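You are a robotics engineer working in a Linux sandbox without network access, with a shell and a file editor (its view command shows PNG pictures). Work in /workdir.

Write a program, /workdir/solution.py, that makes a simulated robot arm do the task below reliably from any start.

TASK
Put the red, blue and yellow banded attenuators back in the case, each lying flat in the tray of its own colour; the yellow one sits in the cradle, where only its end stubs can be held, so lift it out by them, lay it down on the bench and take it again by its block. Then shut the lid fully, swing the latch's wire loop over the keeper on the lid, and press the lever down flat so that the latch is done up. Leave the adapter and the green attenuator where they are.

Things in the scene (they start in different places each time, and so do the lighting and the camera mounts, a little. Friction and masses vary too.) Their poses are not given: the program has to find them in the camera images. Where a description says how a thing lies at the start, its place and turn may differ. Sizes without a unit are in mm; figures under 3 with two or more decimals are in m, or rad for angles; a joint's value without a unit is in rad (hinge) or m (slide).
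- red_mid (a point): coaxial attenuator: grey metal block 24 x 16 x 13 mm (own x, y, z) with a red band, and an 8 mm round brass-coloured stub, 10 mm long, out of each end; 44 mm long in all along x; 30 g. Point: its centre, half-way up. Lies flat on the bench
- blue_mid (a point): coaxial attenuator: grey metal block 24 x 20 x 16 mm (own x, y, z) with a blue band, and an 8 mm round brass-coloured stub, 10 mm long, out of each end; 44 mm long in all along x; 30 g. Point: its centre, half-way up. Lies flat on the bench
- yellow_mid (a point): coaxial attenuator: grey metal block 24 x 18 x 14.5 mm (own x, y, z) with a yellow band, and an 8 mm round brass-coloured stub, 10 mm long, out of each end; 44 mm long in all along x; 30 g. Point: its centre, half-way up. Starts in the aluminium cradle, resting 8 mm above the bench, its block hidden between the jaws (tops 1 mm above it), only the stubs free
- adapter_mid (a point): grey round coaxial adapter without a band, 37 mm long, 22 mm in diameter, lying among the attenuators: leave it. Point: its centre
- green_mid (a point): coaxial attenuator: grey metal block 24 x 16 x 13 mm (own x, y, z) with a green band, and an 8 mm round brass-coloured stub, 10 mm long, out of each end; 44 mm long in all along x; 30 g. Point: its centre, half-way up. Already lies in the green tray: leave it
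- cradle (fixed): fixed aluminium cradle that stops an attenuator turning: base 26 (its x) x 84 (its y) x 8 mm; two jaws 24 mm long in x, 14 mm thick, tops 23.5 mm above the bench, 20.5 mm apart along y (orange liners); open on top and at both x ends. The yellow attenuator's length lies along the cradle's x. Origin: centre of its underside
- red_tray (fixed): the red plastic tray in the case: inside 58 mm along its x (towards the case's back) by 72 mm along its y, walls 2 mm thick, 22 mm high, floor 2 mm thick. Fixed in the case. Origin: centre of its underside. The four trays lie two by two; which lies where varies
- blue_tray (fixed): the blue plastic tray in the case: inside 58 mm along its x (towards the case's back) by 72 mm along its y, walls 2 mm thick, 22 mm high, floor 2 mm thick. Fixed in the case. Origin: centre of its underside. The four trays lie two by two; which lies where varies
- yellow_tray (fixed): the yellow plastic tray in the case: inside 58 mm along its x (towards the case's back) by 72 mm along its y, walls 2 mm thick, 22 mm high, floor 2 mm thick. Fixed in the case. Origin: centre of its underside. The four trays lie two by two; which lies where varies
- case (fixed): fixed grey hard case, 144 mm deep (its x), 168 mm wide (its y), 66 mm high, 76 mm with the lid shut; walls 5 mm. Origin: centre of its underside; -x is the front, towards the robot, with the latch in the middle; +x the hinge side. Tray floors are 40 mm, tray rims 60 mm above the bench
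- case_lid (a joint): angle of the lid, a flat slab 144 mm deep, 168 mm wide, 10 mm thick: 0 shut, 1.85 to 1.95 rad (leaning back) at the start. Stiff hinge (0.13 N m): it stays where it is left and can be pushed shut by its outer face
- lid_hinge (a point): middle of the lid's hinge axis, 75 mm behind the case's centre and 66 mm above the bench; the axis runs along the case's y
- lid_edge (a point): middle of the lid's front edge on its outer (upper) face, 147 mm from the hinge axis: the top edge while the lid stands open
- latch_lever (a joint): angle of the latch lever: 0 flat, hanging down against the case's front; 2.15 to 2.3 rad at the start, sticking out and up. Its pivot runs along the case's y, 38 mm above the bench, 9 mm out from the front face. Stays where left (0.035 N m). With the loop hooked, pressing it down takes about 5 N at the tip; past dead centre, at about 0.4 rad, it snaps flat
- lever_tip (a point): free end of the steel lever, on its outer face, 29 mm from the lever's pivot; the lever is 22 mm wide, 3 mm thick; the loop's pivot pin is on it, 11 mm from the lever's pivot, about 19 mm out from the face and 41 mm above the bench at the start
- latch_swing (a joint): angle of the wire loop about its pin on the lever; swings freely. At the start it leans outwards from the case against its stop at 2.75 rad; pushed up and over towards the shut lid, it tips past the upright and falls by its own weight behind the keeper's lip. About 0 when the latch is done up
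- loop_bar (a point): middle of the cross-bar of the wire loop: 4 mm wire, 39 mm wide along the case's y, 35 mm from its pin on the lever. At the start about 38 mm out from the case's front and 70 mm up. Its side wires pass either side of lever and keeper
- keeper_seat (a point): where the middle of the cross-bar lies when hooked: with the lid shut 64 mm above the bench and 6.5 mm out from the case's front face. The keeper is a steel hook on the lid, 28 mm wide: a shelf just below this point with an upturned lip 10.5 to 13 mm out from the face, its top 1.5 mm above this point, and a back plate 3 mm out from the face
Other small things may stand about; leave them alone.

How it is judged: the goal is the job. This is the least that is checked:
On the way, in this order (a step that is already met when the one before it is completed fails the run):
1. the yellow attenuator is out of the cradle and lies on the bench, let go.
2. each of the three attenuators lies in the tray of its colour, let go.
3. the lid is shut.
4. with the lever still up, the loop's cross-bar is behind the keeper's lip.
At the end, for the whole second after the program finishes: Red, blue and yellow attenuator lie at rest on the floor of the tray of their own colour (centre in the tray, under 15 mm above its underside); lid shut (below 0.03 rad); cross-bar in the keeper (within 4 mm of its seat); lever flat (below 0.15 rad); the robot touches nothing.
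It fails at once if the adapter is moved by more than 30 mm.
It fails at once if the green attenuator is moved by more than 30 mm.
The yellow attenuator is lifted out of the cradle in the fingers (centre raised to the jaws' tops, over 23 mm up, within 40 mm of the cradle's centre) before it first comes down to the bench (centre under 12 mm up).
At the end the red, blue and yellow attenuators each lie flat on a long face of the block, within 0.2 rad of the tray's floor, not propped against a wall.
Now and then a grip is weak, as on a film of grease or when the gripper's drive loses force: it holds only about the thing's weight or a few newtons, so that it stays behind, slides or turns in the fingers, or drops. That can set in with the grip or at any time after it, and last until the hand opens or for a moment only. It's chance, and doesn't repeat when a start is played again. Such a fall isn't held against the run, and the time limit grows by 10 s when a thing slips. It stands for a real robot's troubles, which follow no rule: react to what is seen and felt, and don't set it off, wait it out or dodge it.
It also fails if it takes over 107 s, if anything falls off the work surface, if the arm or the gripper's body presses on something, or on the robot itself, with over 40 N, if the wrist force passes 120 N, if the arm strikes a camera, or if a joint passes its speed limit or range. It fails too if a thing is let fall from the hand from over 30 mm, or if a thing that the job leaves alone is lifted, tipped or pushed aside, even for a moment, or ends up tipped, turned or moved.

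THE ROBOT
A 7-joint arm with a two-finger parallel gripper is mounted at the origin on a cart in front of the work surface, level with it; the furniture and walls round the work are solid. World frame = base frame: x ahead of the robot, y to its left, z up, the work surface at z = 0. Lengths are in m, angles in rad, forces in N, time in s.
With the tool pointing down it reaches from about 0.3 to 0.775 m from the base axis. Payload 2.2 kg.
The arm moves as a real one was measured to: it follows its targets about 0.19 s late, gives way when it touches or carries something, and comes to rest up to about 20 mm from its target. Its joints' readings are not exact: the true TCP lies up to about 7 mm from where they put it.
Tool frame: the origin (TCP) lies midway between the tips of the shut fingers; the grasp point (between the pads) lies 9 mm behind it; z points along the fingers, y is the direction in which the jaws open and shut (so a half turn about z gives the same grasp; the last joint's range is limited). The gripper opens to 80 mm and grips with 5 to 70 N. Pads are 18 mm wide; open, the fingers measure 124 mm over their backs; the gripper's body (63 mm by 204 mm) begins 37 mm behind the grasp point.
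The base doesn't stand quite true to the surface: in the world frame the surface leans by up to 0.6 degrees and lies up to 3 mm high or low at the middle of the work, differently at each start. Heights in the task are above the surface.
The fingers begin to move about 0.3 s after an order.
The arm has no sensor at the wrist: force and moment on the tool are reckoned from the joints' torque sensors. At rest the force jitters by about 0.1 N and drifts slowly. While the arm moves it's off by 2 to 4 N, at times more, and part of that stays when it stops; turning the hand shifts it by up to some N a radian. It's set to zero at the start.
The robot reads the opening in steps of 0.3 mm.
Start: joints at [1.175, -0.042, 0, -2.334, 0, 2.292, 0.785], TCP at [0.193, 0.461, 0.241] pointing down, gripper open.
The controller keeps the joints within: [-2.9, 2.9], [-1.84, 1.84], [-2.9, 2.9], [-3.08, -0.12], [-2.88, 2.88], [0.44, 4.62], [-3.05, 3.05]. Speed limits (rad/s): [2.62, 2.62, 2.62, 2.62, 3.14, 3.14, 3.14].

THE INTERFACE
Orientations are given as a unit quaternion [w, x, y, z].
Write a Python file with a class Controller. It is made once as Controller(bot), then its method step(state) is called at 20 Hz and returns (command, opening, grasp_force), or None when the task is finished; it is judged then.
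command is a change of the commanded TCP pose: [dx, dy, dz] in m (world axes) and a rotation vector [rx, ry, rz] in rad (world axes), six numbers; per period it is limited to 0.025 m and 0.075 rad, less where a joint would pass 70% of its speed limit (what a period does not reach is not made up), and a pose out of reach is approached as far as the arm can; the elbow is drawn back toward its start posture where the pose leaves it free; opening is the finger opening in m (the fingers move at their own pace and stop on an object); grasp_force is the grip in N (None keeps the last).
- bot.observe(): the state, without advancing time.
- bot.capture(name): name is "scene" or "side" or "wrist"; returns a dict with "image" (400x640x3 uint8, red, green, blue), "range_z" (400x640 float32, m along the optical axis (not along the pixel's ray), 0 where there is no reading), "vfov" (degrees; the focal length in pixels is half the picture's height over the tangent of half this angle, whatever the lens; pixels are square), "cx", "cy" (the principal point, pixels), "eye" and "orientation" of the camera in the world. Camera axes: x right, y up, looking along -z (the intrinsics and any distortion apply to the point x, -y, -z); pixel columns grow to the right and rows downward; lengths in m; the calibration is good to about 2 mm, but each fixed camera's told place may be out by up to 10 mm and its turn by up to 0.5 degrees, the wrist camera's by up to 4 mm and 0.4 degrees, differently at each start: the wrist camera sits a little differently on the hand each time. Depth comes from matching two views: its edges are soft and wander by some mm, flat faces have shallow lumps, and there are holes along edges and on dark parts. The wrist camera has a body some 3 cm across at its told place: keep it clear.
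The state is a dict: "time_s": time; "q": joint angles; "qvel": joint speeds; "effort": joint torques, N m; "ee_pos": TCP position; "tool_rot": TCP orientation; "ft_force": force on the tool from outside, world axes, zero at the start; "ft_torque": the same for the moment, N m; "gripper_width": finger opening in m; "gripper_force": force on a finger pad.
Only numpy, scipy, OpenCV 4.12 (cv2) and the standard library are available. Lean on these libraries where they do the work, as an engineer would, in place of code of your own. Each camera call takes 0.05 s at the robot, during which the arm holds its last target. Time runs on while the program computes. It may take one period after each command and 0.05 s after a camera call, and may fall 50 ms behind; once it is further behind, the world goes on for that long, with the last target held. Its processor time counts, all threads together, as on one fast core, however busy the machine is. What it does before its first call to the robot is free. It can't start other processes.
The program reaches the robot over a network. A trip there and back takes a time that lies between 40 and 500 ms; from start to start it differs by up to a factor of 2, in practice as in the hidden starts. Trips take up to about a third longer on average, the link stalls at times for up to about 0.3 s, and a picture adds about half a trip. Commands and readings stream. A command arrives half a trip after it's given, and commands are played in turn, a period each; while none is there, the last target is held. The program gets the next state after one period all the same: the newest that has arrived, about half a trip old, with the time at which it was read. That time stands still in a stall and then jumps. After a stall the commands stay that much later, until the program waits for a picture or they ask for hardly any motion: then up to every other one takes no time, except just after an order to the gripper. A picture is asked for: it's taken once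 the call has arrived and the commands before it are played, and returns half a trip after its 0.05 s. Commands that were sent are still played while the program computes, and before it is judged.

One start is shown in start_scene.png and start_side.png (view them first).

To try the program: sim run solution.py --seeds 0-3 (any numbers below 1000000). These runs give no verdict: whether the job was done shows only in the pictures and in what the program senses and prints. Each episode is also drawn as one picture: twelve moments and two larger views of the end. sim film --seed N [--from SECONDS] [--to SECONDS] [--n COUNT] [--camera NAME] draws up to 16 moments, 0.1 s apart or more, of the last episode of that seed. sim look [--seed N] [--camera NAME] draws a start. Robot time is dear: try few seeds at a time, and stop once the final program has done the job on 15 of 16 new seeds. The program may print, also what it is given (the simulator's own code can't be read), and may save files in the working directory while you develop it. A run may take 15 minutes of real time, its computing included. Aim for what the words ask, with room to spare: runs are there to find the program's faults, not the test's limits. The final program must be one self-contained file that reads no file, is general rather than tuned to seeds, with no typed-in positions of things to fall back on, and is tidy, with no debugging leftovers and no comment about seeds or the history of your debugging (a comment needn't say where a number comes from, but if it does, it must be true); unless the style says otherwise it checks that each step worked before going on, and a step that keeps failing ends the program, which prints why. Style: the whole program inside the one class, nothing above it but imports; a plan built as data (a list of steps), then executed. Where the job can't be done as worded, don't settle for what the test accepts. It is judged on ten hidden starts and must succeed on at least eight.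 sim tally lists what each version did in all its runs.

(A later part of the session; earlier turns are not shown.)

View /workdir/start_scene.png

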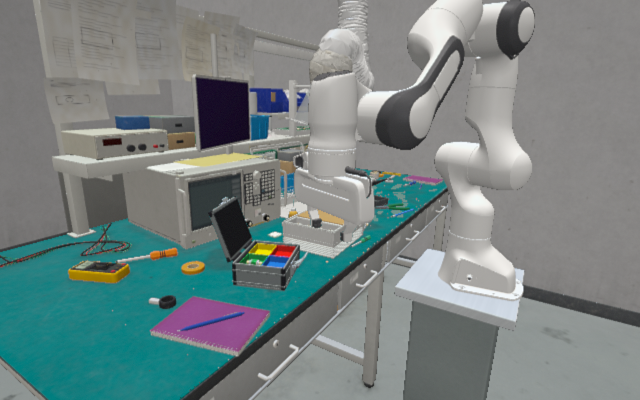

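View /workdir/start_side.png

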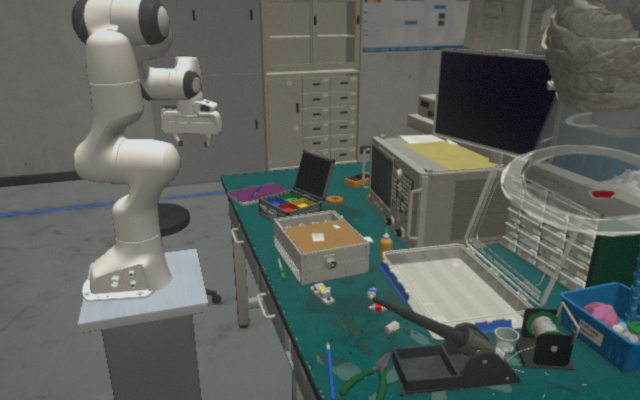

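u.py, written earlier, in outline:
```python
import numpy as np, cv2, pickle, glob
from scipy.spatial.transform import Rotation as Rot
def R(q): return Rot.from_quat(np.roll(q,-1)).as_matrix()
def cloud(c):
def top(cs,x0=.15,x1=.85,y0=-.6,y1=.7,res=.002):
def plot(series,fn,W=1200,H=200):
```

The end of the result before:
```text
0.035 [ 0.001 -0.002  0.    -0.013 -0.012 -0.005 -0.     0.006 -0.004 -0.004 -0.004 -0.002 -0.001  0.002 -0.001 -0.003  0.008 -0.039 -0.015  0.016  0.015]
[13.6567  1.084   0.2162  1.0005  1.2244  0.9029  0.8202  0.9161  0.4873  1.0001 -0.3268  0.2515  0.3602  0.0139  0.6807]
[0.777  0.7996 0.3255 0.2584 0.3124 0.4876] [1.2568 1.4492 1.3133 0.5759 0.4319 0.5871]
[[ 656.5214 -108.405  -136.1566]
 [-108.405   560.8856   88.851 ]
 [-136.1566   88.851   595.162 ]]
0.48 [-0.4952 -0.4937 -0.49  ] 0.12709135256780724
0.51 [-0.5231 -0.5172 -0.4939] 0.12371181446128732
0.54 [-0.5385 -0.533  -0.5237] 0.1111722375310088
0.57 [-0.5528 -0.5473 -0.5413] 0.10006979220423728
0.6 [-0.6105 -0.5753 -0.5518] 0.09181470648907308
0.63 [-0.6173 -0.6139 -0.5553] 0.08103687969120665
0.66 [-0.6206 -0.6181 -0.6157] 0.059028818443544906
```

```bash
cd /workdir; cat > solution.py <<'E'
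from collections import deque
from itertools import combinations, product
from types import SimpleNamespace

import cv2
import numpy as np
from scipy import ndimage
from scipy.optimize import least_squares
from scipy.spatial import cKDTree
from scipy.spatial.transform import Rotation


class Controller:
    """Puts three attenuators in their trays, shuts the case and does up its latch.

    The plan is a list of steps. A step is a generator of arm commands; it checks its
    own result and raises Setback if that is wrong, and is then tried again.

    A pose is [x, y, z, yaw, pitch, roll] of the TCP. With no pitch or roll the tool
    points down and the camera is on the side that yaw points to; a positive pitch
    leans the hand towards the camera. Yaw is not wrapped, so it fixes the last joint.
    """

    class Setback(Exception):
        """A step did not have the effect it should."""

    TRIES = 4
    PERIOD = 0.05

    # Arm: modified DH rows (a, d, alpha in quarter turns), and a spring and friction
    # model fitted to logged moves.
    LINKS = ((0, 0.333, 0), (0, 0, -1), (0, 0.316, 1), (0.0825, 0, 1),
             (-0.0825, 0.384, -1), (0, 0, 1), (0.088, 0.2192, 1))
    TOOL_STIFFNESS = np.diag([400, 400, 400, 14, 14, 14])
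    JOINT_STIFFNESS = np.diag([43, 33, 54, 27, 38, 27, 11])
    JOINT_FRICTION = np.array([0.25, 0.9, 0.2, 0.82, 0.7, 0.82, 0.43])
    JOINT_SAG = np.array([0, 1.0, 0, -0.33, 0, 0.25, 0])
    WRIST_RANGE = 2.85

    # Hand: (x range, y range, distance behind the TCP) of its body, camera and wrist,
    # and the front and top faces of a pad, all in the tool frame.
    HAND = (((-0.032, 0.032), (-0.102, 0.102), 0.046),
            ((0.0, 0.087), (-0.034, 0.005), 0.074),
            ((-0.055, 0.055), (-0.055, 0.055), 0.11))
    PAD_FRONT, PAD_TOP = 0.0087, -0.0182

    # Things: OpenCV hues, the blocks' width and height, and the case's dimensions.
    HUES = {"red": 0, "yellow": 27, "green": 68, "blue": 108}
    BLOCKS = {"red": (0.016, 0.013), "blue": (0.020, 0.016), "yellow": (0.018, 0.0145)}
    LENGTH = 0.044
    TIP_GAP = 0.0025
    TRAY_FLOOR, TRAY_RIM, CASE_RIM, LID_TOP = 0.040, 0.060, 0.066, 0.076
    TRAY_HALF = np.array([0.031, 0.038])
    FRONT, HINGE, HALF_WIDTH = -0.072, 0.075, 0.084

    # Points to aim the wrist camera at, so that its pictures tile the bench within reach.
    SWEEP = ((0.49, 0.33), (0.49, 0.0), (0.49, -0.37))

    def __init__(self, bot):
        self.bot = bot
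        self.plan = [
            ("calibrate the wrist camera", self._calibrate, ()),
            ("survey the bench", self._survey, ()),
            ("lay the yellow attenuator on the bench", self._uncradle, ("yellow",)),
            ("stow the yellow attenuator", self._stow, ("yellow",)),
            ("stow the red attenuator", self._stow, ("red",)),
            ("stow the blue attenuator", self._stow, ("blue",)),
            ("shut the lid", self._shut_lid, ()),
            ("hook the loop", self._hook_loop, ()),
            ("press the lever", self._press_lever, ()),
        ]
        self.opening, self.grip = 0.08, 30.0
        self.held_width = None
        self.mount_error = np.zeros(3)
        self.mount = self.bench = self.case = self.trays = None
        self.items = {}
        self.overviews = []
        self.fixtures = np.empty((0, 3))
        self.lid_open = True

        self.state = bot.observe()
        rotation = self._from_quat(self.state["tool_rot"])
        self.sent = (np.array(self.state["ee_pos"]), rotation)
        self.pose = np.zeros(6)
        self.pose = self._measured()
        self.recent = deque([self.pose] * 13, maxlen=13)
        self.joints = np.array(self.state["q"])
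        self.sliding = np.zeros(7)
        self.trim = np.zeros(6)
        self.commands = self._execute()

    def step(self, state):
        self.state = state
        command = next(self.commands, None)
        return None if command is None else (command, self.opening, self.grip)

    def _execute(self):
        for name, action, arguments in self.plan:
            for _ in range(self.TRIES):
                try:
                    yield from action(*arguments)
                    self._report(f"done: {name}")
                    break
                except self.Setback as setback:
                    reason = str(setback)
                    self._report(f"could not {name}: {reason}")
                    yield from self._back_off()
            else:
                self._report(f"giving up after {self.TRIES} tries to {name}: {reason}")
                return

    def _report(self, text):
        print(f"{self.state['time_s']:5.1f} s  {text}")

    # ------------------------------------------------------------------ steps

    def _calibrate(self):
        """Finds the error in the camera's told place from where it sees the open pads."""
        yield from self._wait(self.PERIOD)
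        self.mount_error = np.zeros(3)
        view = self._look()
        tcp, tool = self.state["ee_pos"], self._from_quat(self.state["tool_rot"]).as_matrix()
        x, y, z = ((view.points[view.fingers] - tcp) @ tool).T
        pad = (z > -0.026) & (z < -0.004)
        if min(np.sum(pad & (y > 0)), np.sum(pad & (y < 0))) < 300:
            raise self.Setback("the fingers are not in the picture")
        middle = (self._mode(y[pad & (y > 0)]) + self._mode(y[pad & (y < 0)])) / 2
        pad &= abs(y - middle) < self.opening / 2 + 0.007
        error = [self._mode(x[pad]) - self.PAD_FRONT, middle, self._mode(z[pad]) - self.PAD_TOP]
        if np.linalg.norm(error) > 0.009:
            raise self.Setback("the fingers are not where the camera should see them")
        self.mount_error = view.axes.T @ tool @ error
        self.mount = (tool.T @ (view.eye - tcp), -tool.T @ view.axes[:, 2])

    def _survey(self):
        """Maps the bench, the case, the attenuators and all that stands tall."""
        self.overviews = []
        for aim in self.SWEEP:
            yield from self._move([self._viewpoint([*aim, 0], 0, 0.45)])
            yield from self._wait(0.15)
            self.overviews.append(self._look())
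        cloud = np.vstack([self._cloud(view) for view in self.overviews])
        self._fit_bench(cloud)
        if not any(self._find_case(view) for view in self.overviews):
            raise self.Setback("the case is not in sight")
        x, y, _ = self._to_case(cloud).T
        on_case = (x > self.FRONT - 0.05) & (x < 0.15) & (abs(y) < self.HALF_WIDTH + 0.008)
        self.fixtures = self._thin(cloud[(self._height(cloud) > 0.03) & ~on_case], 0.004)
        for colour in self.BLOCKS:
            found = (self._find_item(view, colour) for view in reversed(self.overviews))
            self.items[colour] = next(filter(None, found), None)
            if self.items[colour] is None:
                raise self.Setback(f"the {colour} attenuator is not in sight")

    def _uncradle(self, colour):
        grasp = yield from self._approach(colour)
        if self._in_cradle(self.items[colour]):
            yield from self._shift(colour, grasp)

    def _stow(self, colour):
        if self.held_width is None:
            grasp = yield from self._approach(colour)
            if self._is_stowed(self.items[colour]):
                return
            if not grasp.square:
                yield from self._shift(colour, grasp)
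                grasp = yield from self._approach(colour)
                if not grasp.square:
                    raise self.Setback("there is no room to take it by its block")
            yield from self._pick(colour, grasp)
        yield from self._travel(self._above(self._tray_pose(colour), 0.17))
        yield from self._wait(0.25)
        view = self._look()
        self._refine_case(view)
        yield from self._put_down(self._tray_pose(colour, self._overhang(view)), 0.17)
        view = self._look()
        self._refine_case(view)
        self.items[colour] = self._find_item(view, colour)
        if self.items[colour] is None or not self._is_stowed(self.items[colour]):
            raise self.Setback("it does not lie flat in its tray")

    def _shut_lid(self):
        """Pushes the lid's outer face round the hinge with the shut fingers."""
        self.opening = 0.0
        radius, lean, lowest = 0.122, 0.2, 0.185
        arc = [self._case_pose(self.HINGE - radius * np.cos(a) + 0.01 * np.sin(a) + self.PAD_FRONT, 0,
                               self.CASE_RIM + radius * np.sin(a) + 0.01 * np.cos(a), lean)
               for a in np.linspace(np.pi / 2, 0.1, 12)]
        behind = self._case_pose(0.163, 0, lowest, lean)
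        yield from self._travel(self._above(behind, 0.24))
        yield from self._move([behind], 0.2)
        self.lid_open = False
        yield from self._move(arc, 0.18, touching=True)
        yield from self._move([self._case_pose(-0.038, 0, self.LID_TOP - 0.008, lean)], 0.08, touching=True)
        yield from self._wait(0.3, touching=True)
        x, y, z = (yield from self._inspect_latch()).T
        front = (x > self.FRONT + 0.008) & (x < self.FRONT + 0.03) & (abs(y) < 0.07)
        if front.sum() < 100 or abs(np.median(z[front]) - self.LID_TOP) > 0.003:
            self.lid_open = True
            raise self.Setback("the lid is not down")

    def _hook_loop(self):
        """Pushes the cross-bar past the upright, passing over the lever and the keeper's lip."""
        start = self._latch_pose(0.060, 0.0635)
        yield from self._move([self._latch_pose(0.060, 0.10)])
        yield from self._move([start], 0.1)
        yield from self._settle()
        yield from self._move([self._latch_pose(0.048, 0.0635), self._latch_pose(0.036, 0.069),
                               self._latch_pose(0.020, 0.0705)], 0.04)
        yield from self._wait(0.4)
        yield from self._move([self._latch_pose(0.030, 0.074)], 0.1)
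        if not self._loop_is_in((yield from self._inspect_latch())):
            raise self.Setback("the loop has not fallen behind the keeper's lip")

    def _press_lever(self):
        """Follows the lever round its pivot, leaning the hand away from the case."""
        paths = [[self._lever_pose(angle, turn) for angle in np.linspace(2.2, -0.2, 13)]
                 for turn in (0, 0.15, -0.15, 0.3, -0.3)]
        path = max(paths, key=lambda p: min(self._clearance(p[-1], 0, self.fixtures), 0.012))
        yield from self._move([path[0] + [0, 0, 0.035, 0, 0, 0]])
        yield from self._move([path[0] + [0, 0, 0.008, 0, 0, 0]], 0.1)
        yield from self._settle()
        yield from self._move(path, 0.035, touching=True)
        yield from self._wait(0.4, touching=True)
        clear = np.r_[self._latch_pose(0.06, 0.03)[:3], path[-1][3:]]
        yield from self._move([clear], 0.15, touching=True)
        points = yield from self._inspect_latch()
        x, y, z = points.T
        if np.sum((x < self.FRONT - 0.019) & (x > self.FRONT - 0.045) & (abs(y) < 0.01) & (z > 0.008)) > 30:
            raise self.Setback("the lever still sticks out")
        if not self._loop_is_in(points):
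            raise self.Setback("the loop is not on the keeper")

    def _back_off(self):
        if self.held_width is None:
            self.opening = min(max(self.opening, self.state["gripper_width"] + 0.006), 0.08)
            yield from self._wait(0.4, touching=True)
        yield from self._move([self._above(self.pose, max(self.pose[2], 0.12))], guarded=False)

    # ------------------------------------------------------- moving attenuators

    def _approach(self, colour):
        """Brings the hand over an attenuator, takes a close look and returns the grasp."""
        if self.items[colour] is None:
            yield from self._search(colour)
        grasp = self._choose_grasp(self.items[colour])
        self.opening = grasp.opening
        yield from self._travel(self._above(grasp.pose, grasp.pose[2] + 0.075))
        yield from self._wait(0.25)
        self.items[colour] = self._find_item(self._look(), colour)
        if self.items[colour] is None:
            raise self.Setback("it is not where it was last seen")
        return self._choose_grasp(self.items[colour])

    def _search(self, colour):
        """Looks for a lost attenuator: first below the hand, then all over the bench."""
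        here = self.pose[:2]
        aims = sorted(self.SWEEP, key=lambda aim: np.linalg.norm(aim - here))
        for aim, distance in [(here, 0.36)] + [(aim, 0.45) for aim in aims]:
            yaw = np.pi - 0.3 if self.pose[3] > np.pi / 2 else 0
            yield from self._travel(self._viewpoint([*aim, 0], yaw, distance))
            yield from self._wait(0.25)
            self.items[colour] = self._find_item(self._look(), colour)
            if self.items[colour] is not None:
                return
        raise self.Setback("it is nowhere in sight")

    def _choose_grasp(self, item):
        """The plainest grasp that leaves the hand room. Only a square one fits in a tray."""
        width, height = self.BLOCKS[item.colour]
        tip = item.top - [0, 0, height - self.TIP_GAP]
        obstacles = np.vstack([self._obstacles(), item.neighbours])
        obstacles = obstacles[np.linalg.norm(obstacles[:, :2] - tip[:2], axis=1) < 0.18]
        by_stubs = [(np.pi / 2, pitch) for pitch in (0, 0.3, -0.3, -0.55)]
        square = [(0, pitch) for pitch in (0, 0.25, -0.25)]
        askew = list(product((0, 0.25, -0.25, 0.5, -0.5), (0, 0.4, -0.4, -0.6)))
        styles = by_stubs if self._in_cradle(item) else square + by_stubs + askew
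        best = None
        for (turn, pitch), spare in product(styles, (0.018, 0.009)):
            span = self.LENGTH if (turn, pitch) in by_stubs else width + 0.02 * abs(turn)
            yaws = [yaw for yaw in item.yaw + turn + np.pi * np.arange(-2, 3)
                    if abs(self._wrist_angle(tip, yaw)) < self.WRIST_RANGE]
            for yaw in sorted(yaws, key=lambda a: abs(a - self.pose[3]) + 0.9 * abs(a - self.case[3] - np.pi)):
                pose = np.r_[tip + [0, 0, 0.007 * abs(pitch)], yaw, pitch, 0]
                grasp = SimpleNamespace(pose=pose, opening=span + spare, span=span,
                                        square=(turn, pitch) in square,
                                        room=self._clearance(pose, span + spare, obstacles))
                if grasp.room > 0.006:
                    return grasp
                if best is None or grasp.room > best.room + 0.001:
                    best = grasp
        return best

    def _pick(self, colour, grasp):
        if grasp.room < -0.001:
            raise self.Setback("there is no room for the hand round it")
        self.opening = grasp.opening
        if np.max(abs(grasp.pose - self.pose)[[0, 1, 3, 4]] / [0.01, 0.01, 0.15, 0.15]) > 1:
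            yield from self._travel(self._above(grasp.pose, grasp.pose[2] + 0.06))
        yield from self._set_fingers(grasp.opening)
        yield from self._descend(grasp.pose)
        yield from self._settle()
        self.items[colour] = None
        yield from self._set_fingers(0.0)
        width = self.state["gripper_width"]
        if not 0.5 * grasp.span < width < grasp.span + 0.008:
            self.opening = grasp.opening
            raise self.Setback(f"the fingers closed to {width * 1000:.0f} mm")
        self.held_width = width
        yield from self._move([self.pose + [0, 0, 0.025, 0, 0, 0]], 0.15)

    def _shift(self, colour, grasp):
        """Lifts an attenuator and lays it down where the hand has room all round it."""
        spot = self._free_spot(self.items[colour].top)
        yield from self._pick(colour, grasp)
        yaw = min(grasp.pose[3], np.arctan2(spot[1], spot[0]) + 1.85) if grasp.span == self.LENGTH else grasp.pose[3]
        pose = np.r_[spot + [0, 0, self.TIP_GAP + 0.007 * abs(grasp.pose[4])], yaw, grasp.pose[4:]]
        yield from self._travel(self._above(pose, 0.05))
        yield from self._put_down(pose, 0.075)
        item = self.items[colour] = self._find_item(self._look(), colour)
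        if item is None or not self._lies_flat(item, self._height(item.top)):
            raise self.Setback("it does not lie flat on the bench")

    def _put_down(self, pose, retreat_height):
        yield from self._descend(pose)
        yield from self._settle()
        if self._measured()[2] > pose[2] + 0.012:
            raise self.Setback("it met something on the way down")
        width, self.held_width = self.held_width, None
        yield from self._set_fingers(width + 0.008)
        yield from self._move([pose + [0, 0, 0.03, 0, 0, 0], self._above(pose, retreat_height)], [0.15, 0.4])
        yield from self._wait(0.2)

    def _tray_pose(self, colour, overhang=0.0):
        """Where to let go, with the camera turned away from the lid and the hand clear."""
        x, y = self.trays[colour] * self.TRAY_HALF
        poses = [self._case_pose(x + overhang, y, self.TRAY_FLOOR + self.TIP_GAP + 0.015 * abs(roll))
                 + [0, 0, 0, 0, 0, roll] for roll in (0, 0.08, -0.08, 0.15, -0.15)]
        return max(poses, key=lambda pose: min(self._clearance(pose, 0, self.fixtures), 0.006))

    def _free_spot(self, near):
        """The nearest bare patch of bench with nothing tall within the hand's sweep."""
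        view = min(self.overviews, key=lambda v: np.linalg.norm(v.eye[:2] - near[:2]))
        height = np.where(view.solid, self._height(view.points), 1).astype(np.float32)
        bare = (abs(cv2.medianBlur(height, 5)) < 0.004)[::5, ::5]
        bare[[0, -1]] = bare[:, [0, -1]] = False
        ground = self._on_level(view, np.s_[::5, ::5], near[2] - self._height(near))
        spots = ground[::2, ::2][bare[::2, ::2]]
        room = np.minimum(cKDTree(ground[~bare]).query(spots)[0] - 0.05, 0.7 - np.linalg.norm(spots, axis=1))
        spots, room = spots[room > -0.005], room[room > -0.005]
        if not len(spots):
            raise self.Setback("there is no free place on the bench")
        room = np.minimum(room, cKDTree(self._obstacles()[:, :2]).query(spots)[0] - 0.115)
        spot = np.r_[spots[np.argmax(20 * np.minimum(room, 0.005) - np.linalg.norm(spots - near[:2], axis=1))], 0]
        return spot - [0, 0, self._height(spot)]

    def _in_cradle(self, item):
        """Whether jaws about as high as its top stand close on both sides of the block."""
        along, across, up = Rotation.from_euler("z", -item.yaw).apply(item.neighbours - item.top).T
        jaw = (abs(along) < 0.012) & (abs(across) < 0.026) & (abs(up) < 0.006)
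        return min(np.sum(jaw & (across > 0)), np.sum(jaw & (across < 0))) > 8

    def _lies_flat(self, item, top_height):
        width, height = self.BLOCKS[item.colour]
        return height - 0.004 < top_height < width + 0.003

    def _is_stowed(self, item):
        place = self._to_case(item.top)
        inside = np.all(abs(place[:2] - self.trays[item.colour] * self.TRAY_HALF) < self.TRAY_HALF)
        return inside and self._lies_flat(item, place[2] - self.TRAY_FLOOR) and item.tilt < 0.2

    # ------------------------------------------------------------ case and latch

    def _to_case(self, points):
        return (points - self.case[:3]) @ Rotation.from_euler("z", self.case[3]).as_matrix()

    def _from_case(self, points):
        return self.case[:3] + Rotation.from_euler("z", self.case[3]).apply(points)

    def _case_pose(self, x, y, z, lean=0.0):
        """A pose in the case's frame, with the camera towards the case's front."""
        return np.r_[self._from_case([x, y, z]), self.case[3] + np.pi, lean, 0]

    def _latch_pose(self, out, z, lean=0.0):
        return self._case_pose(self.FRONT - out, 0, z, lean)

    def _lever_pose(self, angle, turn):
        """The pose that holds the lever at an angle: the fingertips' end bears on the
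        lever's tip while it is up, their edge on its outer face once it hangs down."""
        lean = np.interp(angle, [0.6, 2.2], [0.6, 0.3])
        along, normal = np.array([np.sin(angle), -np.cos(angle)]), np.array([np.cos(angle), np.sin(angle)])
        on_face = 0.022 * along + self.PAD_FRONT * np.array([np.cos(lean), -np.sin(lean)])
        share = np.interp(angle, [0.9, 1.3], [1, 0])
        out, z = [0.009, 0.038] + 0.0015 * normal + share * on_face + (1 - share) * 0.029 * along
        return self._latch_pose(out, z, lean) + [0, 0, 0, turn, 0, 0]

    def _inspect_latch(self):
        """Rises over the latch and returns the points seen, in the case's frame."""
        rise = self.pose + [0, 0, max(0.02, 0.09 - self.pose[2]), 0, 0, 0]
        yield from self._move([rise, self._latch_pose(0.0, 0.125)], guarded=False)
        yield from self._wait(0.3)
        view = self._look()
        return self._to_case(view.points[view.solid])

    def _loop_is_in(self, points):
        """Whether the cross-bar's ends show beside the keeper and nowhere further out."""
        out, y, z = self.FRONT - points[:, 0], abs(points[:, 1]), points[:, 2]
        beside = (out > 0.004) & (out < 0.011) & (y > 0.015) & (y < 0.022) & (z > 0.058)
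        beyond = (out > 0.017) & (out < 0.05) & (y < 0.022) & (z > 0.063)
        return beside.sum() > 5 and beyond.sum() < 15

    # ---------------------------------------------------------------- clearance

    def _obstacles(self):
        """Points on all that stands tall: the surveyed things, the case's rim and its lid."""
        across = np.linspace(-self.HALF_WIDTH, self.HALF_WIDTH, 25)
        profile = [(self.FRONT, self.CASE_RIM), (-self.FRONT, self.CASE_RIM)]
        if self.lid_open:
            profile += [(self.HINGE + 0.28 * r, self.CASE_RIM + 0.96 * r) for r in np.linspace(0, 0.155, 12)]
        case = [(x, y, z) for x, z in profile for y in across]
        case += [(x, y, self.CASE_RIM) for x in np.linspace(self.FRONT, -self.FRONT, 21) for y in across[[0, -1]]]
        return np.vstack([self.fixtures, self._from_case(case)])

    def _clearance(self, pose, opening, points):
        """Least distance from the points to the hand, or to the space it comes down through."""
        local = (points - pose[:3]) @ self._rotation(pose).as_matrix()
        local = local[np.all(abs(local[:, :2]) < 0.125, axis=1)]
        fingers = [((-half, half), (-opening / 2 - back, opening / 2 + back), behind)
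                   for half, back, behind in ((0.009, 0.010, 0), (0.010, 0.016, 0.012), (0.011, 0.024, 0.026))]
        least = 0.02
        for xs, ys, behind in fingers + list(self.HAND):
            gaps = np.c_[abs(local[:, 0] - np.mean(xs)) - np.ptp(xs) / 2,
                         abs(local[:, 1] - np.mean(ys)) - np.ptp(ys) / 2, local[:, 2] + behind]
            least = np.min(gaps.max(axis=1), initial=least)
        return least

    def _safe_height(self, start, end):
        """TCP height at which the hand, however turned, clears everything between two places."""
        points = self._obstacles()
        line, offset = end[:2] - start[:2], points[:, :2] - start[:2]
        share = np.clip(offset @ line / (line @ line + 1e-9), 0, 1)
        distance = np.linalg.norm(offset - share[:, None] * line, axis=1)
        return max(np.max(points[distance < 0.06, 2], initial=0.0) + 0.04,
                   np.max(points[distance < 0.125, 2], initial=0.0) - 0.025, 0.05)

    def _above(self, pose, height):
        return np.r_[pose[:2], max(height, self._safe_height(pose, pose)), pose[3:]]

    # ------------------------------------------------------------------- vision

    def _look(self):
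        """A wrist picture with a ray and a world point for each pixel."""
        shot = self.bot.capture("wrist")
        depth = shot["range_z"]
        rows, columns = np.indices(depth.shape, dtype=np.float32)
        focal = depth.shape[0] / 2 / np.tan(np.radians(shot["vfov"]) / 2)
        axes = self._from_quat(shot["orientation"]).as_matrix()
        to_ray = axes @ np.array([[1, 0, -shot["cx"]], [0, -1, shot["cy"]], [0, 0, -focal]]) / focal
        rays = cv2.transform(cv2.merge([columns, rows, np.ones_like(rows)]), to_ray)
        eye = shot["eye"] - axes @ self.mount_error
        filled = cv2.medianBlur(depth, 3)
        step = cv2.morphologyEx(filled, cv2.MORPH_GRADIENT, np.ones((3, 3), np.uint8))
        self.recent.extend([self.pose] * 6)
        return SimpleNamespace(
            eye=eye, axes=axes, rays=rays, points=eye.astype(np.float32) + rays * filled[..., None],
            pixel_size=filled / focal, hsv=cv2.cvtColor(shot["image"], cv2.COLOR_RGB2HSV),
            fingers=(filled > 0) & (filled < 0.125), solid=(filled > 0.125) & (step < 0.025 * filled))

    def _cloud(self, view):
        return view.points[::2, ::2][view.solid[::2, ::2]]

    def _colour_mask(self, view, colour):
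        hue, saturation, value = cv2.split(view.hsv)
        near = abs((np.arange(256) - self.HUES[colour] + 90) % 180 - 90) <= 8
        return near[hue] & (saturation > 165) & (value > 45)

    def _fit_bench(self, cloud):
        cloud = cloud[::10]
        self.bench = np.zeros(3)
        for band in (0.015, 0.006, 0.003):
            flat = cloud[abs(self._height(cloud)) < band]
            self.bench = np.linalg.lstsq(np.c_[flat[:, :2], np.ones(len(flat))], flat[:, 2], rcond=None)[0]

    def _height(self, points):
        return points @ [-self.bench[0], -self.bench[1], 1] - self.bench[2]

    def _find_case(self, view):
        """Finds the case from its four tray floors; its front is the long side nearer the robot."""
        level = view.solid & (abs(self._height(view.points) - self.TRAY_FLOOR) < 0.008)
        centres = {}
        for colour in self.HUES:
            floor = view.points[level & self._colour_mask(view, colour)]
            if len(floor) < 800:
                return False
            centres[colour] = np.median(floor, axis=0)
        middle = np.mean(list(centres.values()), axis=0)
        sides = [(a - b)[:2] for a, b in combinations(centres.values(), 2)]
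        back = sum(side * np.sign(side @ middle[:2]) for side in sorted(sides, key=np.linalg.norm)[:2])
        self.case = np.r_[middle, np.arctan2(back[1], back[0])].astype(float)
        self.trays = {colour: np.sign(self._to_case(centre)[:2]) for colour, centre in centres.items()}
        return len({tuple(corner) for corner in self.trays.values()}) == 4 and self._refine_case(view)

    def _refine_case(self, view):
        """Fits the case's height to the tray floors, its place to the cross where their rims meet."""
        masks = {colour: self._colour_mask(view, colour) for colour in self.HUES}
        local = self._to_case(view.points[view.solid & np.any(list(masks.values()), axis=0)][::5])
        floor = np.all(abs(abs(local[:, :2]) - self.TRAY_HALF) < 0.02, axis=1)
        if floor.sum() < 200:
            return False
        self.case[2] += np.median(local[floor, 2]) - self.TRAY_FLOOR
        grown = {colour: cv2.dilate(mask.view(np.uint8), np.ones((7, 7), np.uint8)) > 0
                 for colour, mask in masks.items()}
        seams, axes = [], []
        for a, b in combinations(masks, 2):
            differ = np.flatnonzero(self.trays[a] != self.trays[b])
            if len(differ) == 1:
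                seam = self._on_level(view, grown[a] & grown[b], self.case[2] + self.TRAY_RIM)
                seams.append(seam[np.linalg.norm(seam - self.case[:2], axis=1) < 0.07])
                axes += [differ[0]] * len(seams[-1])
        if min(axes.count(0), axes.count(1)) < 50:
            return False
        seams, quarter = np.vstack(seams), np.array(axes) * np.pi / 2

        def off_cross(place):
            x, y = (seams - place[:2]).T
            return x * np.cos(place[2] + quarter) + y * np.sin(place[2] + quarter)

        self.case[[0, 1, 3]] = least_squares(off_cross, self.case[[0, 1, 3]], loss="soft_l1", f_scale=0.002).x
        return True

    def _find_item(self, view, colour):
        """An attenuator is a small patch of its colour between two brass stubs."""
        band = self._colour_mask(view, colour) & view.solid
        local = self._to_case(view.points[band])
        inset = np.min(self.TRAY_HALF - abs(local[:, :2] - self.trays[colour] * self.TRAY_HALF), axis=1)
        band[band] = (inset < -0.004) | ((inset > 0.007) & (local[:, 2] > self.TRAY_FLOOR + 0.009))
        brass = cv2.inRange(view.hsv, (10, 55, 70), (25, 160, 255)) > 0
        brass_points = view.points[brass & view.solid]
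        count, labels, stats, _ = cv2.connectedComponentsWithStats(band.view(np.uint8))
        for label in sorted(range(1, count), key=lambda k: -stats[k, cv2.CC_STAT_AREA]):
            if stats[label, cv2.CC_STAT_AREA] < 40:
                break
            patch = labels == label
            level = np.percentile(view.points[patch][:, 2], 65)
            if not 70e-6 < np.sum(view.pixel_size[patch] ** 2) < 700e-6:
                continue
            patch &= view.points[..., 2] > level - 0.002
            top = np.r_[self._on_level(view, patch, level).mean(axis=0), level]
            stubs = brass_points - top
            reach = np.linalg.norm(stubs[:, :2], axis=1)
            stubs = stubs[(reach > 0.014) & (reach < 0.025) & (abs(stubs[:, 2] + 0.002) < 0.01), :2]
            if len(stubs) < 12:
                continue
            axis = np.linalg.eigh(stubs.T @ stubs)[1][:, 1]
            ahead = stubs @ axis > 0
            if min(ahead.sum(), (~ahead).sum()) >= 5:
                axis = np.median(stubs[ahead], axis=0) - np.median(stubs[~ahead], axis=0)
            yaw = np.arctan2(axis[1], axis[0])
            return SimpleNamespace(colour=colour, top=top, yaw=yaw, **self._surroundings(view, colour, top, yaw))
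        return None

    def _surroundings(self, view, colour, top, yaw):
        """The tilt of an attenuator's top face, and points on the things close to it."""
        width, height = self.BLOCKS[colour]
        cloud = self._cloud(view)
        cloud = cloud[np.all(abs(cloud[:, :2] - top[:2]) < 0.075, axis=1)]
        along, across, up = Rotation.from_euler("z", -yaw).apply(cloud - top).T
        face = (abs(along) < 0.009) & (abs(across) < 0.004)
        slope = np.linalg.lstsq(np.c_[along, across, np.ones(len(up))][face], up[face], rcond=None)[0]
        itself = (abs(along) < self.LENGTH / 2 + 0.005) & (abs(across) < width / 2 + 0.005)
        return {"tilt": np.arctan(np.hypot(*slope[:2])),
                "neighbours": self._thin(cloud[~itself & (up > 0.005 - height)], 0.003)}

    def _overhang(self, view):
        """How far the held attenuator's centre sits from the TCP, towards the camera."""
        return 0.0

    @staticmethod
    def _on_level(view, pixels, z):
        """Where the pixels' rays meet the level plane at height z."""
        rays = view.rays[pixels]
        return view.eye[:2] + rays[..., :2] * (z - view.eye[2]) / rays[..., 2:]

    @staticmethod
    def _thin(points, cell):
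        keys = np.floor(points / cell).astype(np.int64) @ [1, 1 << 16, 1 << 32]
        return points[np.unique(keys, return_index=True)[1]]

    @staticmethod
    def _mode(values):
        counts, edges = np.histogram(values, np.arange(-0.08, 0.08, 0.0001))
        return edges[np.argmax(ndimage.gaussian_filter1d(counts.astype(float), 4))] + 0.00005

    def _viewpoint(self, target, yaw, distance):
        """The pose from which the camera looks at a point from the given distance."""
        eye, axis = self.mount
        pose = np.array([0, 0, 0, yaw, 0, 0], float)
        pose[:3] = target - self._rotation(pose).apply(eye + distance * axis)
        return pose

    # ------------------------------------------------------------------- motion

    def _travel(self, goal):
        """Goes up, across and down, over whatever is in the way."""
        height = self._safe_height(self.pose, goal)
        ends = [np.r_[pose[:2], max(pose[2], height), pose[3:]] for pose in (self.pose, goal)]
        yield from self._move(ends + [goal])

    def _descend(self, pose):
        over = np.r_[pose[:2], min(self.pose[2], pose[2] + 0.03), pose[3:]]
        yield from self._move([over, pose], [0.25, 0.08])

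    def _move(self, waypoints, speed=0.42, touching=False, guarded=True):
        """Runs through the waypoints with rounded corners; speed is one for all legs or one each."""
        poses = np.array([self.pose, *waypoints])
        legs = np.diff(poses, axis=0)
        wrist = np.diff([self._wrist_angle(pose, pose[3]) for pose in poses])
        durations = np.max([np.linalg.norm(legs[:, :3], axis=1) / speed,
                            np.linalg.norm(legs[:, 3:], axis=1) / 1.4, abs(wrist) / 1.7], axis=0)
        times = np.r_[0, np.cumsum(durations + 1e-6)] / self.PERIOD
        ticks = np.arange(-2, np.ceil(times[-1]) + 4)
        path = np.column_stack([np.interp(ticks, times, column) for column in poses.T])
        force = np.array(self.state["ft_force"])
        for pose in ndimage.uniform_filter1d(path, 7, axis=0, mode="nearest"):
            yield from self._track(pose, touching)
            if guarded and np.linalg.norm(self.state["ft_force"] - force) > (35 if touching else 22):
                self.pose = self._measured()
                raise self.Setback("the hand ran into something")
            if guarded and self.held_width and self.state["gripper_width"] < self.held_width / 2:
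                self.held_width = None
                raise self.Setback("it slipped out of the fingers")

    def _wait(self, seconds, touching=False):
        for _ in range(round(seconds / self.PERIOD)):
            yield from self._track(self.pose, touching)

    def _settle(self):
        """Waits, for a second at most, until the TCP is at its pose."""
        for _ in range(20):
            if np.max(abs(self._measured() - self.pose)[:3]) < 0.0012:
                return
            yield from self._track(self.pose, False)

    def _set_fingers(self, opening):
        """Orders an opening and waits until the fingers are there or have stopped on something."""
        self.opening = opening
        widths = [self.state["gripper_width"]]
        while len(widths) < 40 and abs(widths[-1] - opening) > 0.002:
            yield from self._track(self.pose, True)
            widths.append(self.state["gripper_width"])
            if widths[-1] > opening and self.state["gripper_force"] > 1 and np.ptp(widths[-3:]) < 0.0005:
                return

    def _track(self, pose, touching):
        """Sends one command: the pose, plus a trim for the steady error, plus what friction takes."""
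        self.pose = pose
        self.recent.append(pose)
        if not touching:
            self._update_trim()
        aim = pose + self.trim
        rotation = self._rotation(aim)
        lead = self._friction_lead(aim[:3], rotation)
        shift = aim[:3] + lead[:3] - self.sent[0]
        turn = (Rotation.from_rotvec(lead[3:]) * rotation * self.sent[1].inv()).as_rotvec()
        shift /= max(1, np.linalg.norm(shift) / 0.0245)
        turn /= max(1, np.linalg.norm(turn) / 0.074)
        self.sent = (self.sent[0] + shift, Rotation.from_rotvec(turn) * self.sent[1])
        yield np.r_[shift, turn]

    def _update_trim(self):
        """Integrates the part of the tracking error that the arm's and the link's lag can't explain."""
        due = np.array(self.recent)[:-4]
        if np.max(np.ptp(due, axis=0) / [0.05, 0.05, 0.12, 0.2, 0.2, 0.2]) > 1:
            self.trim *= 0.97
            return
        measured = self._measured()
        error = np.clip(measured, due.min(axis=0), due.max(axis=0)) - measured
        limit = np.array([0.004, 0.004, 0.004, 0.03, 0.03, 0.03])
        self.trim += 0.06 * np.clip(error, -limit, limit)

    def _friction_lead(self, position, rotation):
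        """How far the target must lead the tool for its spring to beat the joints' friction and sag."""
        tip, tool, jacobian = self._kinematics(self.joints)
        inverse = np.linalg.pinv(jacobian)
        change = inverse @ np.r_[position - tip, (rotation * tool.inv()).as_rotvec()]
        change -= 0.035 * self.joints[2] * (np.eye(7) - inverse @ jacobian)[:, 2]
        self.joints += change
        self.sliding = np.clip(self.sliding + change / 0.002, -1, 1)
        stiffness = jacobian.T @ self.TOOL_STIFFNESS @ jacobian + self.JOINT_STIFFNESS
        return jacobian @ np.linalg.solve(stiffness, self.JOINT_FRICTION * self.sliding - self.JOINT_SAG)

    def _kinematics(self, joints):
        """TCP position, tool rotation and Jacobian."""
        frame, axes, origins = np.eye(4), [], []
        for (a, d, quarters), angle in zip(self.LINKS, joints - np.eye(7)[6] * np.pi / 4):
            c, s, ca, sa = np.cos(angle), np.sin(angle), 1 - abs(quarters), quarters
            frame = frame @ [[c, -s, 0, a], [s * ca, c * ca, -sa, -d * sa],
                             [s * sa, c * sa, ca, d * ca], [0, 0, 0, 1]]
            axes.append(frame[:3, 2])
            origins.append(frame[:3, 3])
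        jacobian = np.c_[np.cross(axes, origins[-1] - np.array(origins)), axes].T
        return origins[-1], Rotation.from_matrix(frame[:3, :3]), jacobian

    def _measured(self):
        upright = self._from_quat(self.state["tool_rot"]) * Rotation.from_euler("x", np.pi)
        yaw, pitch, roll = upright.as_euler("ZYX")
        yaw += 2 * np.pi * np.round((self.pose[3] - yaw) / (2 * np.pi))
        return np.r_[self.state["ee_pos"], yaw, pitch, roll]

    @staticmethod
    def _wrist_angle(position, yaw):
        return np.pi / 4 + np.arctan2(position[1], position[0]) - yaw

    @staticmethod
    def _rotation(pose):
        return Rotation.from_euler("ZYX", pose[3:] + [0, 0, np.pi])

    @staticmethod
    def _from_quat(wxyz):
        return Rotation.from_quat(np.roll(wxyz, -1))
E
cat > dbg.txt <<'E'

import pickle, time, traceback
Base=Controller
class Spy:
    def __init__(s,b): s.b=b; s.caps=[]
    def observe(s): return s.b.observe()
    def capture(s,n):
        c=s.b.capture(n); c['st']=s.b.observe(); s.caps.append(c); return c
class Controller(Base):
    def __init__(s,bot):
        np.set_printoptions(precision=4,suppress=True,linewidth=200)
        s.log=[]; s.notes=[]; Base.__init__(s,Spy(bot))
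    def note(s,*a): s.notes.append('%5.1f #%d '%(s.state['time_s'],len(s.bot.caps)-1)+' '.join(map(str,a)))
    def _report(s,t): s.note(t); Base._report(s,t) if not t.startswith('done') or 'lever' in t else 0
    def _look(s):
        v=Base._look(s); s.bot.caps[-1].update(case=None if s.case is None else s.case.copy(),pose=s.pose.copy(),held=s.held_width); return v
    def _find_item(s,v,c):
        r=Base._find_item(s,v,c)
        s.note('item',c,r and (r.top,round(float(r.yaw),3),'tilt %.2f h %.4f'%(r.tilt,s._height(r.top)),bool(s._in_cradle(r)),s._to_case(r.top)-np.r_[s.trays[c]*s.TRAY_HALF,.04])); return r
    def _refine_case(s,v):
        r=Base._refine_case(s,v); s.note('case',r,s.case); return r
    def _choose_grasp(s,i):
        r=Base._choose_grasp(s,i); s.note('grasp',r.pose,r.opening,r.square,'room %.4f'%r.room); return r
    def _settle(s,*a):
        t=s.state['time_s']; yield from Base._settle(s,*a); s.note('settled %.2f'%(s.state['time_s']-t),s._measured()-s.pose,s.trim)
    def step(s,st):
        try: r=Base.step(s,st)
        except Exception: print(traceback.format_exc()); r=None
        s.log.append((st,s.pose.copy(),s._measured(),s.trim.copy(),s.opening))
        if r is None or st['time_s']>getattr(s,'nxt',104):
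            s.nxt=st['time_s']+9
            s.fn=getattr(s,'fn','d/r_%d.pkl'%(time.time()*1000%1e8)); print(s.fn)
            pickle.dump(dict(log=s.log,caps=s.bot.caps,notes=s.notes,**{k:getattr(s,k) for k in('case','trays','bench','mount_error','fixtures','mount')}),open(s.fn,'wb'))
        return r
E
cat > go.sh <<'E'
cat solution.py dbg.txt > dev.py
sim run dev.py --seeds $1 > out.txt; cat out.txt | grep -v 'd/r_'
awk '/^seed [0-9]+:/{s=$2;sub(":","",s)} /d\/r_/{system("mv "$1" d/s"s".pkl 2>/dev/null")}' out.txt
E
cat > n.py <<'E'
from u import *
import sys
d=pickle.load(open('d/s%s.pkl'%sys.argv[1],'rb'));print('\n'.join(d['notes']));print(d['mount_error'],d['bench'],len(d['fixtures']))
L=d['log']
if len(sys.argv)>2: L=[l for l in L if float(sys.argv[2])<l[0]['time_s']<float(sys.argv[3])]
t=np.array([l[0]['time_s'] for l in L]);P=np.array([l[1] for l in L]);M=np.array([l[2] for l in L])
plot([('z',t,np.c_[P[:,2],M[:,2]]),('e',t,(M-P)[:,:3].clip(-.012,.012)),('trim',t,[l[3][:3] for l in L]),('F',t,[l[0]['ft_force'] for l in L]),('w',t,[[l[0]['gripper_width'],l[4],l[0]['gripper_force']/1000] for l in L])],'v.png',W=1600,H=180)
ims=[cv2.putText(cv2.resize(c['image'][...,::-1],(384,240)),str(i),(3,20),0,.7,(255,255,255),2) for i,c in enumerate(d['caps'])]
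ims+=[ims[0]*0]*(-len(ims)%4)
cv2.imwrite('w.png',np.vstack([np.hstack(ims[i:i+4]) for i in range(0,len(ims),4)]))
E
time sh go.sh 0; python3 n.py 0
```

```text
seed 0: ran (104.07 s, 0.25 s of it while the program computed)
  peaks (forces smoothed over 0.04 s; joint_speed as a share of its limit): {'wrist_N': 16.2, 'joint_speed': 0.56}
  printed:
     81.9 s  could not hook the loop: the loop has not fallen behind the keeper's lip
     88.4 s  could not hook the loop: the loop has not fallen behind the keeper's lip
     94.9 s  could not hook the loop: the loop has not fallen behind the keeper's lip
    101.4 s  could not hook the loop: the loop has not fallen behind the keeper's lip
    102.6 s  giving up after 4 tries to hook the loop: the loop has not fallen behind the keeper's lip
seed 0 drawn, picture: /workdir/pics/film_11_0.png
1 run
  0.0 #0 done: calibrate the wrist camera
  5.1 #3 case True [0.5092 0.2467 0.0063 0.1833]
  5.1 #3 item red (array([ 0.5109, -0.4267,  0.0172]), 2.443, 'tilt 0.02 h 0.0129', False, array([-0.152 , -0.7005, -0.0292]))
  5.1 #3 item blue (array([ 0.5361, -0.3611,  0.0199]), 0.988, 'tilt 0.07 h 0.0154', False, array([-0.1153, -0.5645, -0.0264]))
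  5.1 #3 item yellow (array([ 0.39  , -0.2945,  0.0271]), -2.902, 'tilt 0.06 h 0.0231', True, array([-0.1849, -0.4724, -0.0192]))
  5.1 #3 done: survey the bench
  5.1 #3 grasp [ 0.39   -0.2945  0.0151  1.8102  0.      0.    ] 0.062 False room 0.0042
  7.4 #4 item yellow (array([ 0.39  , -0.294 ,  0.0264]), -2.957, 'tilt 0.01 h 0.0223', True, array([-0.1847, -0.472 , -0.0199]))
  7.4 #4 grasp [ 0.39   -0.294   0.0144  1.7554  0.      0.    ] 0.062 False room 0.0040
  9.2 #4 settled 0.52 [-0.0012 -0.0005 -0.0012  0.0088 -0.0027  0.0042] [ 0.0029 -0.0022  0.0005 -0.0035  0.0151 -0.0129]
 13.0 #4 settled 0.95 [ 0.0007 -0.0009 -0.0004 -0.0046  0.0041  0.0029] [ 0.0027 -0.0016 -0.0003 -0.0083  0.0068 -0.0131]
 14.5 #5 item yellow (array([ 0.467 , -0.3094,  0.0186]), 2.838, 'tilt 0.01 h 0.0143', False, array([-0.1119, -0.5011, -0.0277]))
 14.5 #5 done: lay the yellow attenuator on the bench
 14.5 #5 grasp [ 0.467  -0.3094  0.0066  2.8379  0.      0.    ] 0.036 True room 0.0200
 16.6 #6 item yellow (array([ 0.4663, -0.3113,  0.0183]), 2.822, 'tilt 0.02 h 0.0140', False, array([-0.1128, -0.5028, -0.028 ]))
 16.6 #6 grasp [ 0.4663 -0.3113  0.0063  2.8217  0.      0.    ] 0.036 True room 0.0200
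 18.6 #6 settled 0.77 [ 0.0004 -0.0007 -0.0011 -0.     -0.0016 -0.0035] [ 0.0035 -0.0028  0.0009 -0.0041  0.0245  0.007 ]
 22.1 #7 case True [0.5084 0.245  0.0057 0.2071]
 24.1 #7 settled 0.37 [-0.0011  0.0001 -0.001   0.0056 -0.0095  0.    ] [ 0.0049  0.0012  0.0002  0.0001  0.0212 -0.0018]
 25.8 #8 case True [0.5083 0.2446 0.006  0.1949]
 25.8 #8 item yellow (array([0.4876, 0.1994, 0.061 ]), -2.947, 'tilt 0.05 h 0.0553', False, array([ 0.002 , -0.0023,  0.015 ]))
 25.8 #8 done: stow the yellow attenuator
 25.8 #8 grasp [ 0.5109 -0.4267  0.0095  2.4429  0.4     0.    ] 0.034 False room 0.0104
 28.4 #9 item red (array([ 0.5129, -0.425 ,  0.0176]), 2.441, 'tilt 0.06 h 0.0133', False, array([-0.1561, -0.6958, -0.0284]))
 28.4 #9 grasp [ 0.5129 -0.425   0.0099  2.4411  0.4     0.    ] 0.034 False room 0.0115
 31.1 #9 settled 1.02 [ 0.002  -0.0018 -0.0005 -0.0107  0.0046 -0.002 ] [ 0.004  -0.0028  0.0022 -0.0186  0.0272 -0.0089]
 35.4 #9 settled 1.02 [-0.0019  0.0007 -0.0001 -0.0082  0.0008 -0.0001] [ 0.0022 -0.0023  0.0008 -0.0189  0.0293 -0.0141]
 37.2 #10 item red (array([ 0.4505, -0.3708,  0.0169]), 2.416, 'tilt 0.01 h 0.0128', False, array([-0.2068, -0.6305, -0.0291]))
 37.2 #10 grasp [ 0.4505 -0.3708  0.0064  2.4156  0.      0.    ] 0.034 True room 0.0200
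 38.6 #11 item red (array([ 0.4496, -0.3728,  0.017 ]), 2.414, 'tilt 0.02 h 0.0129', False, array([-0.208 , -0.6324, -0.0289]))
 38.6 #11 grasp [ 0.4496 -0.3728  0.0065  2.4139  0.      0.    ] 0.034 True room 0.0200
 40.4 #11 settled 0.51 [-0.0012  0.0002 -0.0007 -0.0003 -0.0041 -0.0014] [ 0.0021 -0.0041  0.0012 -0.0032  0.0237  0.0084]
 44.3 #12 case True [0.5077 0.2456 0.0064 0.1904]
 46.9 #12 settled 0.98 [ 0.0024  0.0006  0.0012 -0.0026  0.0017 -0.001 ] [ 0.0043  0.001  -0.0004 -0.0025  0.0248 -0.002 ]
 48.6 #13 case True [0.5077 0.2453 0.0067 0.1875]
 48.6 #13 item red (array([0.5351, 0.2878, 0.0602]), -2.96, 'tilt 0.05 h 0.0540', False, array([ 0.0039, -0.0014,  0.0135]))
 48.6 #13 done: stow the red attenuator
 48.6 #13 grasp [ 0.5361 -0.3611  0.0085  2.5583  0.3     0.    ] 0.062 False room 0.0053
 51.5 #14 item blue (array([ 0.5362, -0.3571,  0.021 ]), 1.009, 'tilt 0.02 h 0.0164', False, array([-0.1153, -0.5592, -0.0257]))
 51.5 #14 grasp [ 0.5362 -0.3571  0.0096  2.58    0.3     0.    ] 0.062 False room 0.0150
 53.6 #14 settled 0.80 [-0.0001 -0.0002 -0.001   0.0254 -0.0001  0.0105] [ 0.0031 -0.003   0.002  -0.0059  0.0264 -0.0003]
 58.1 #14 settled 1.02 [ 0.0006 -0.0032  0.0012 -0.0021  0.0054 -0.0011] [ 0.0012 -0.0023  0.0001 -0.0038  0.0036 -0.0149]
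 59.6 #15 item blue (array([ 0.4776, -0.3229,  0.0206]), 2.814, 'tilt 0.02 h 0.0162', False, array([-0.1666, -0.5147, -0.0262]))
 59.6 #15 grasp [ 0.4776 -0.3229  0.0071  2.8143  0.      0.    ] 0.038 True room 0.0200
 61.6 #16 item blue (array([ 0.4759, -0.326 ,  0.0199]), 2.823, 'tilt 0.01 h 0.0155', False, array([-0.1687, -0.5174, -0.0268]))
 61.6 #16 grasp [ 0.4759 -0.326   0.0064  2.8232  0.      0.    ] 0.038 True room 0.0200
 63.8 #16 settled 0.85 [ 0.0009 -0.0003 -0.0011  0.0063 -0.0032  0.0087] [ 0.0035 -0.0029  0.0012 -0.0042  0.026   0.0047]
 67.4 #17 case True [0.5089 0.2441 0.0056 0.1921]
 69.4 #17 settled 0.37 [-0.001   0.0001  0.0002  0.0058 -0.0067  0.0029] [ 0.0049  0.0009  0.0004 -0.0014  0.0218 -0.0005]
 71.0 #18 case True [0.509  0.2441 0.0056 0.1904]
 71.0 #18 item blue (array([0.5478, 0.2101, 0.0628]), -2.948, 'tilt 0.04 h 0.0567', False, array([ 0.0007, -0.0028,  0.0172]))
 71.0 #18 done: stow the blue attenuator
 76.3 #19 done: shut the lid
 78.9 #19 settled 0.94 [-0.001   0.0007 -0.0026 -0.0007 -0.003  -0.0024] [ 0.003  -0.0001  0.0005 -0.0048  0.0243 -0.0034]
 81.9 #20 could not hook the loop: the loop has not fallen behind the keeper's lip
 85.4 #20 settled 1.01 [-0.0003  0.0001 -0.0023  0.0001 -0.0013 -0.0014] [ 0.0032 -0.0004  0.0005 -0.0044  0.024  -0.0044]
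 88.4 #21 could not hook the loop: the loop has not fallen behind the keeper's lip
 91.9 #21 settled 0.97 [-0.0009 -0.0005 -0.0027  0.0003 -0.0029 -0.0005] [ 0.0032 -0.0002  0.0005 -0.0054  0.0239 -0.0055]
 94.9 #22 could not hook the loop: the loop has not fallen behind the keeper's lip
 98.4 #22 settled 1.01 [-0.0002 -0.0002 -0.0022  0.0004 -0.0012 -0.0005] [ 0.0031 -0.0003  0.0005 -0.0048  0.0235 -0.0053]
101.4 #23 could not hook the loop: the loop has not fallen behind the keeper's lip
102.6 #23 giving up after 4 tries to hook the loop: the loop has not fallen behind the keeper's lip
[ 0.0003 -0.0027  0.0001] [0.0041 0.0025 0.0032] 8029

real	1m26.438s
user	0m0.044s
sys	0m0.013s
```

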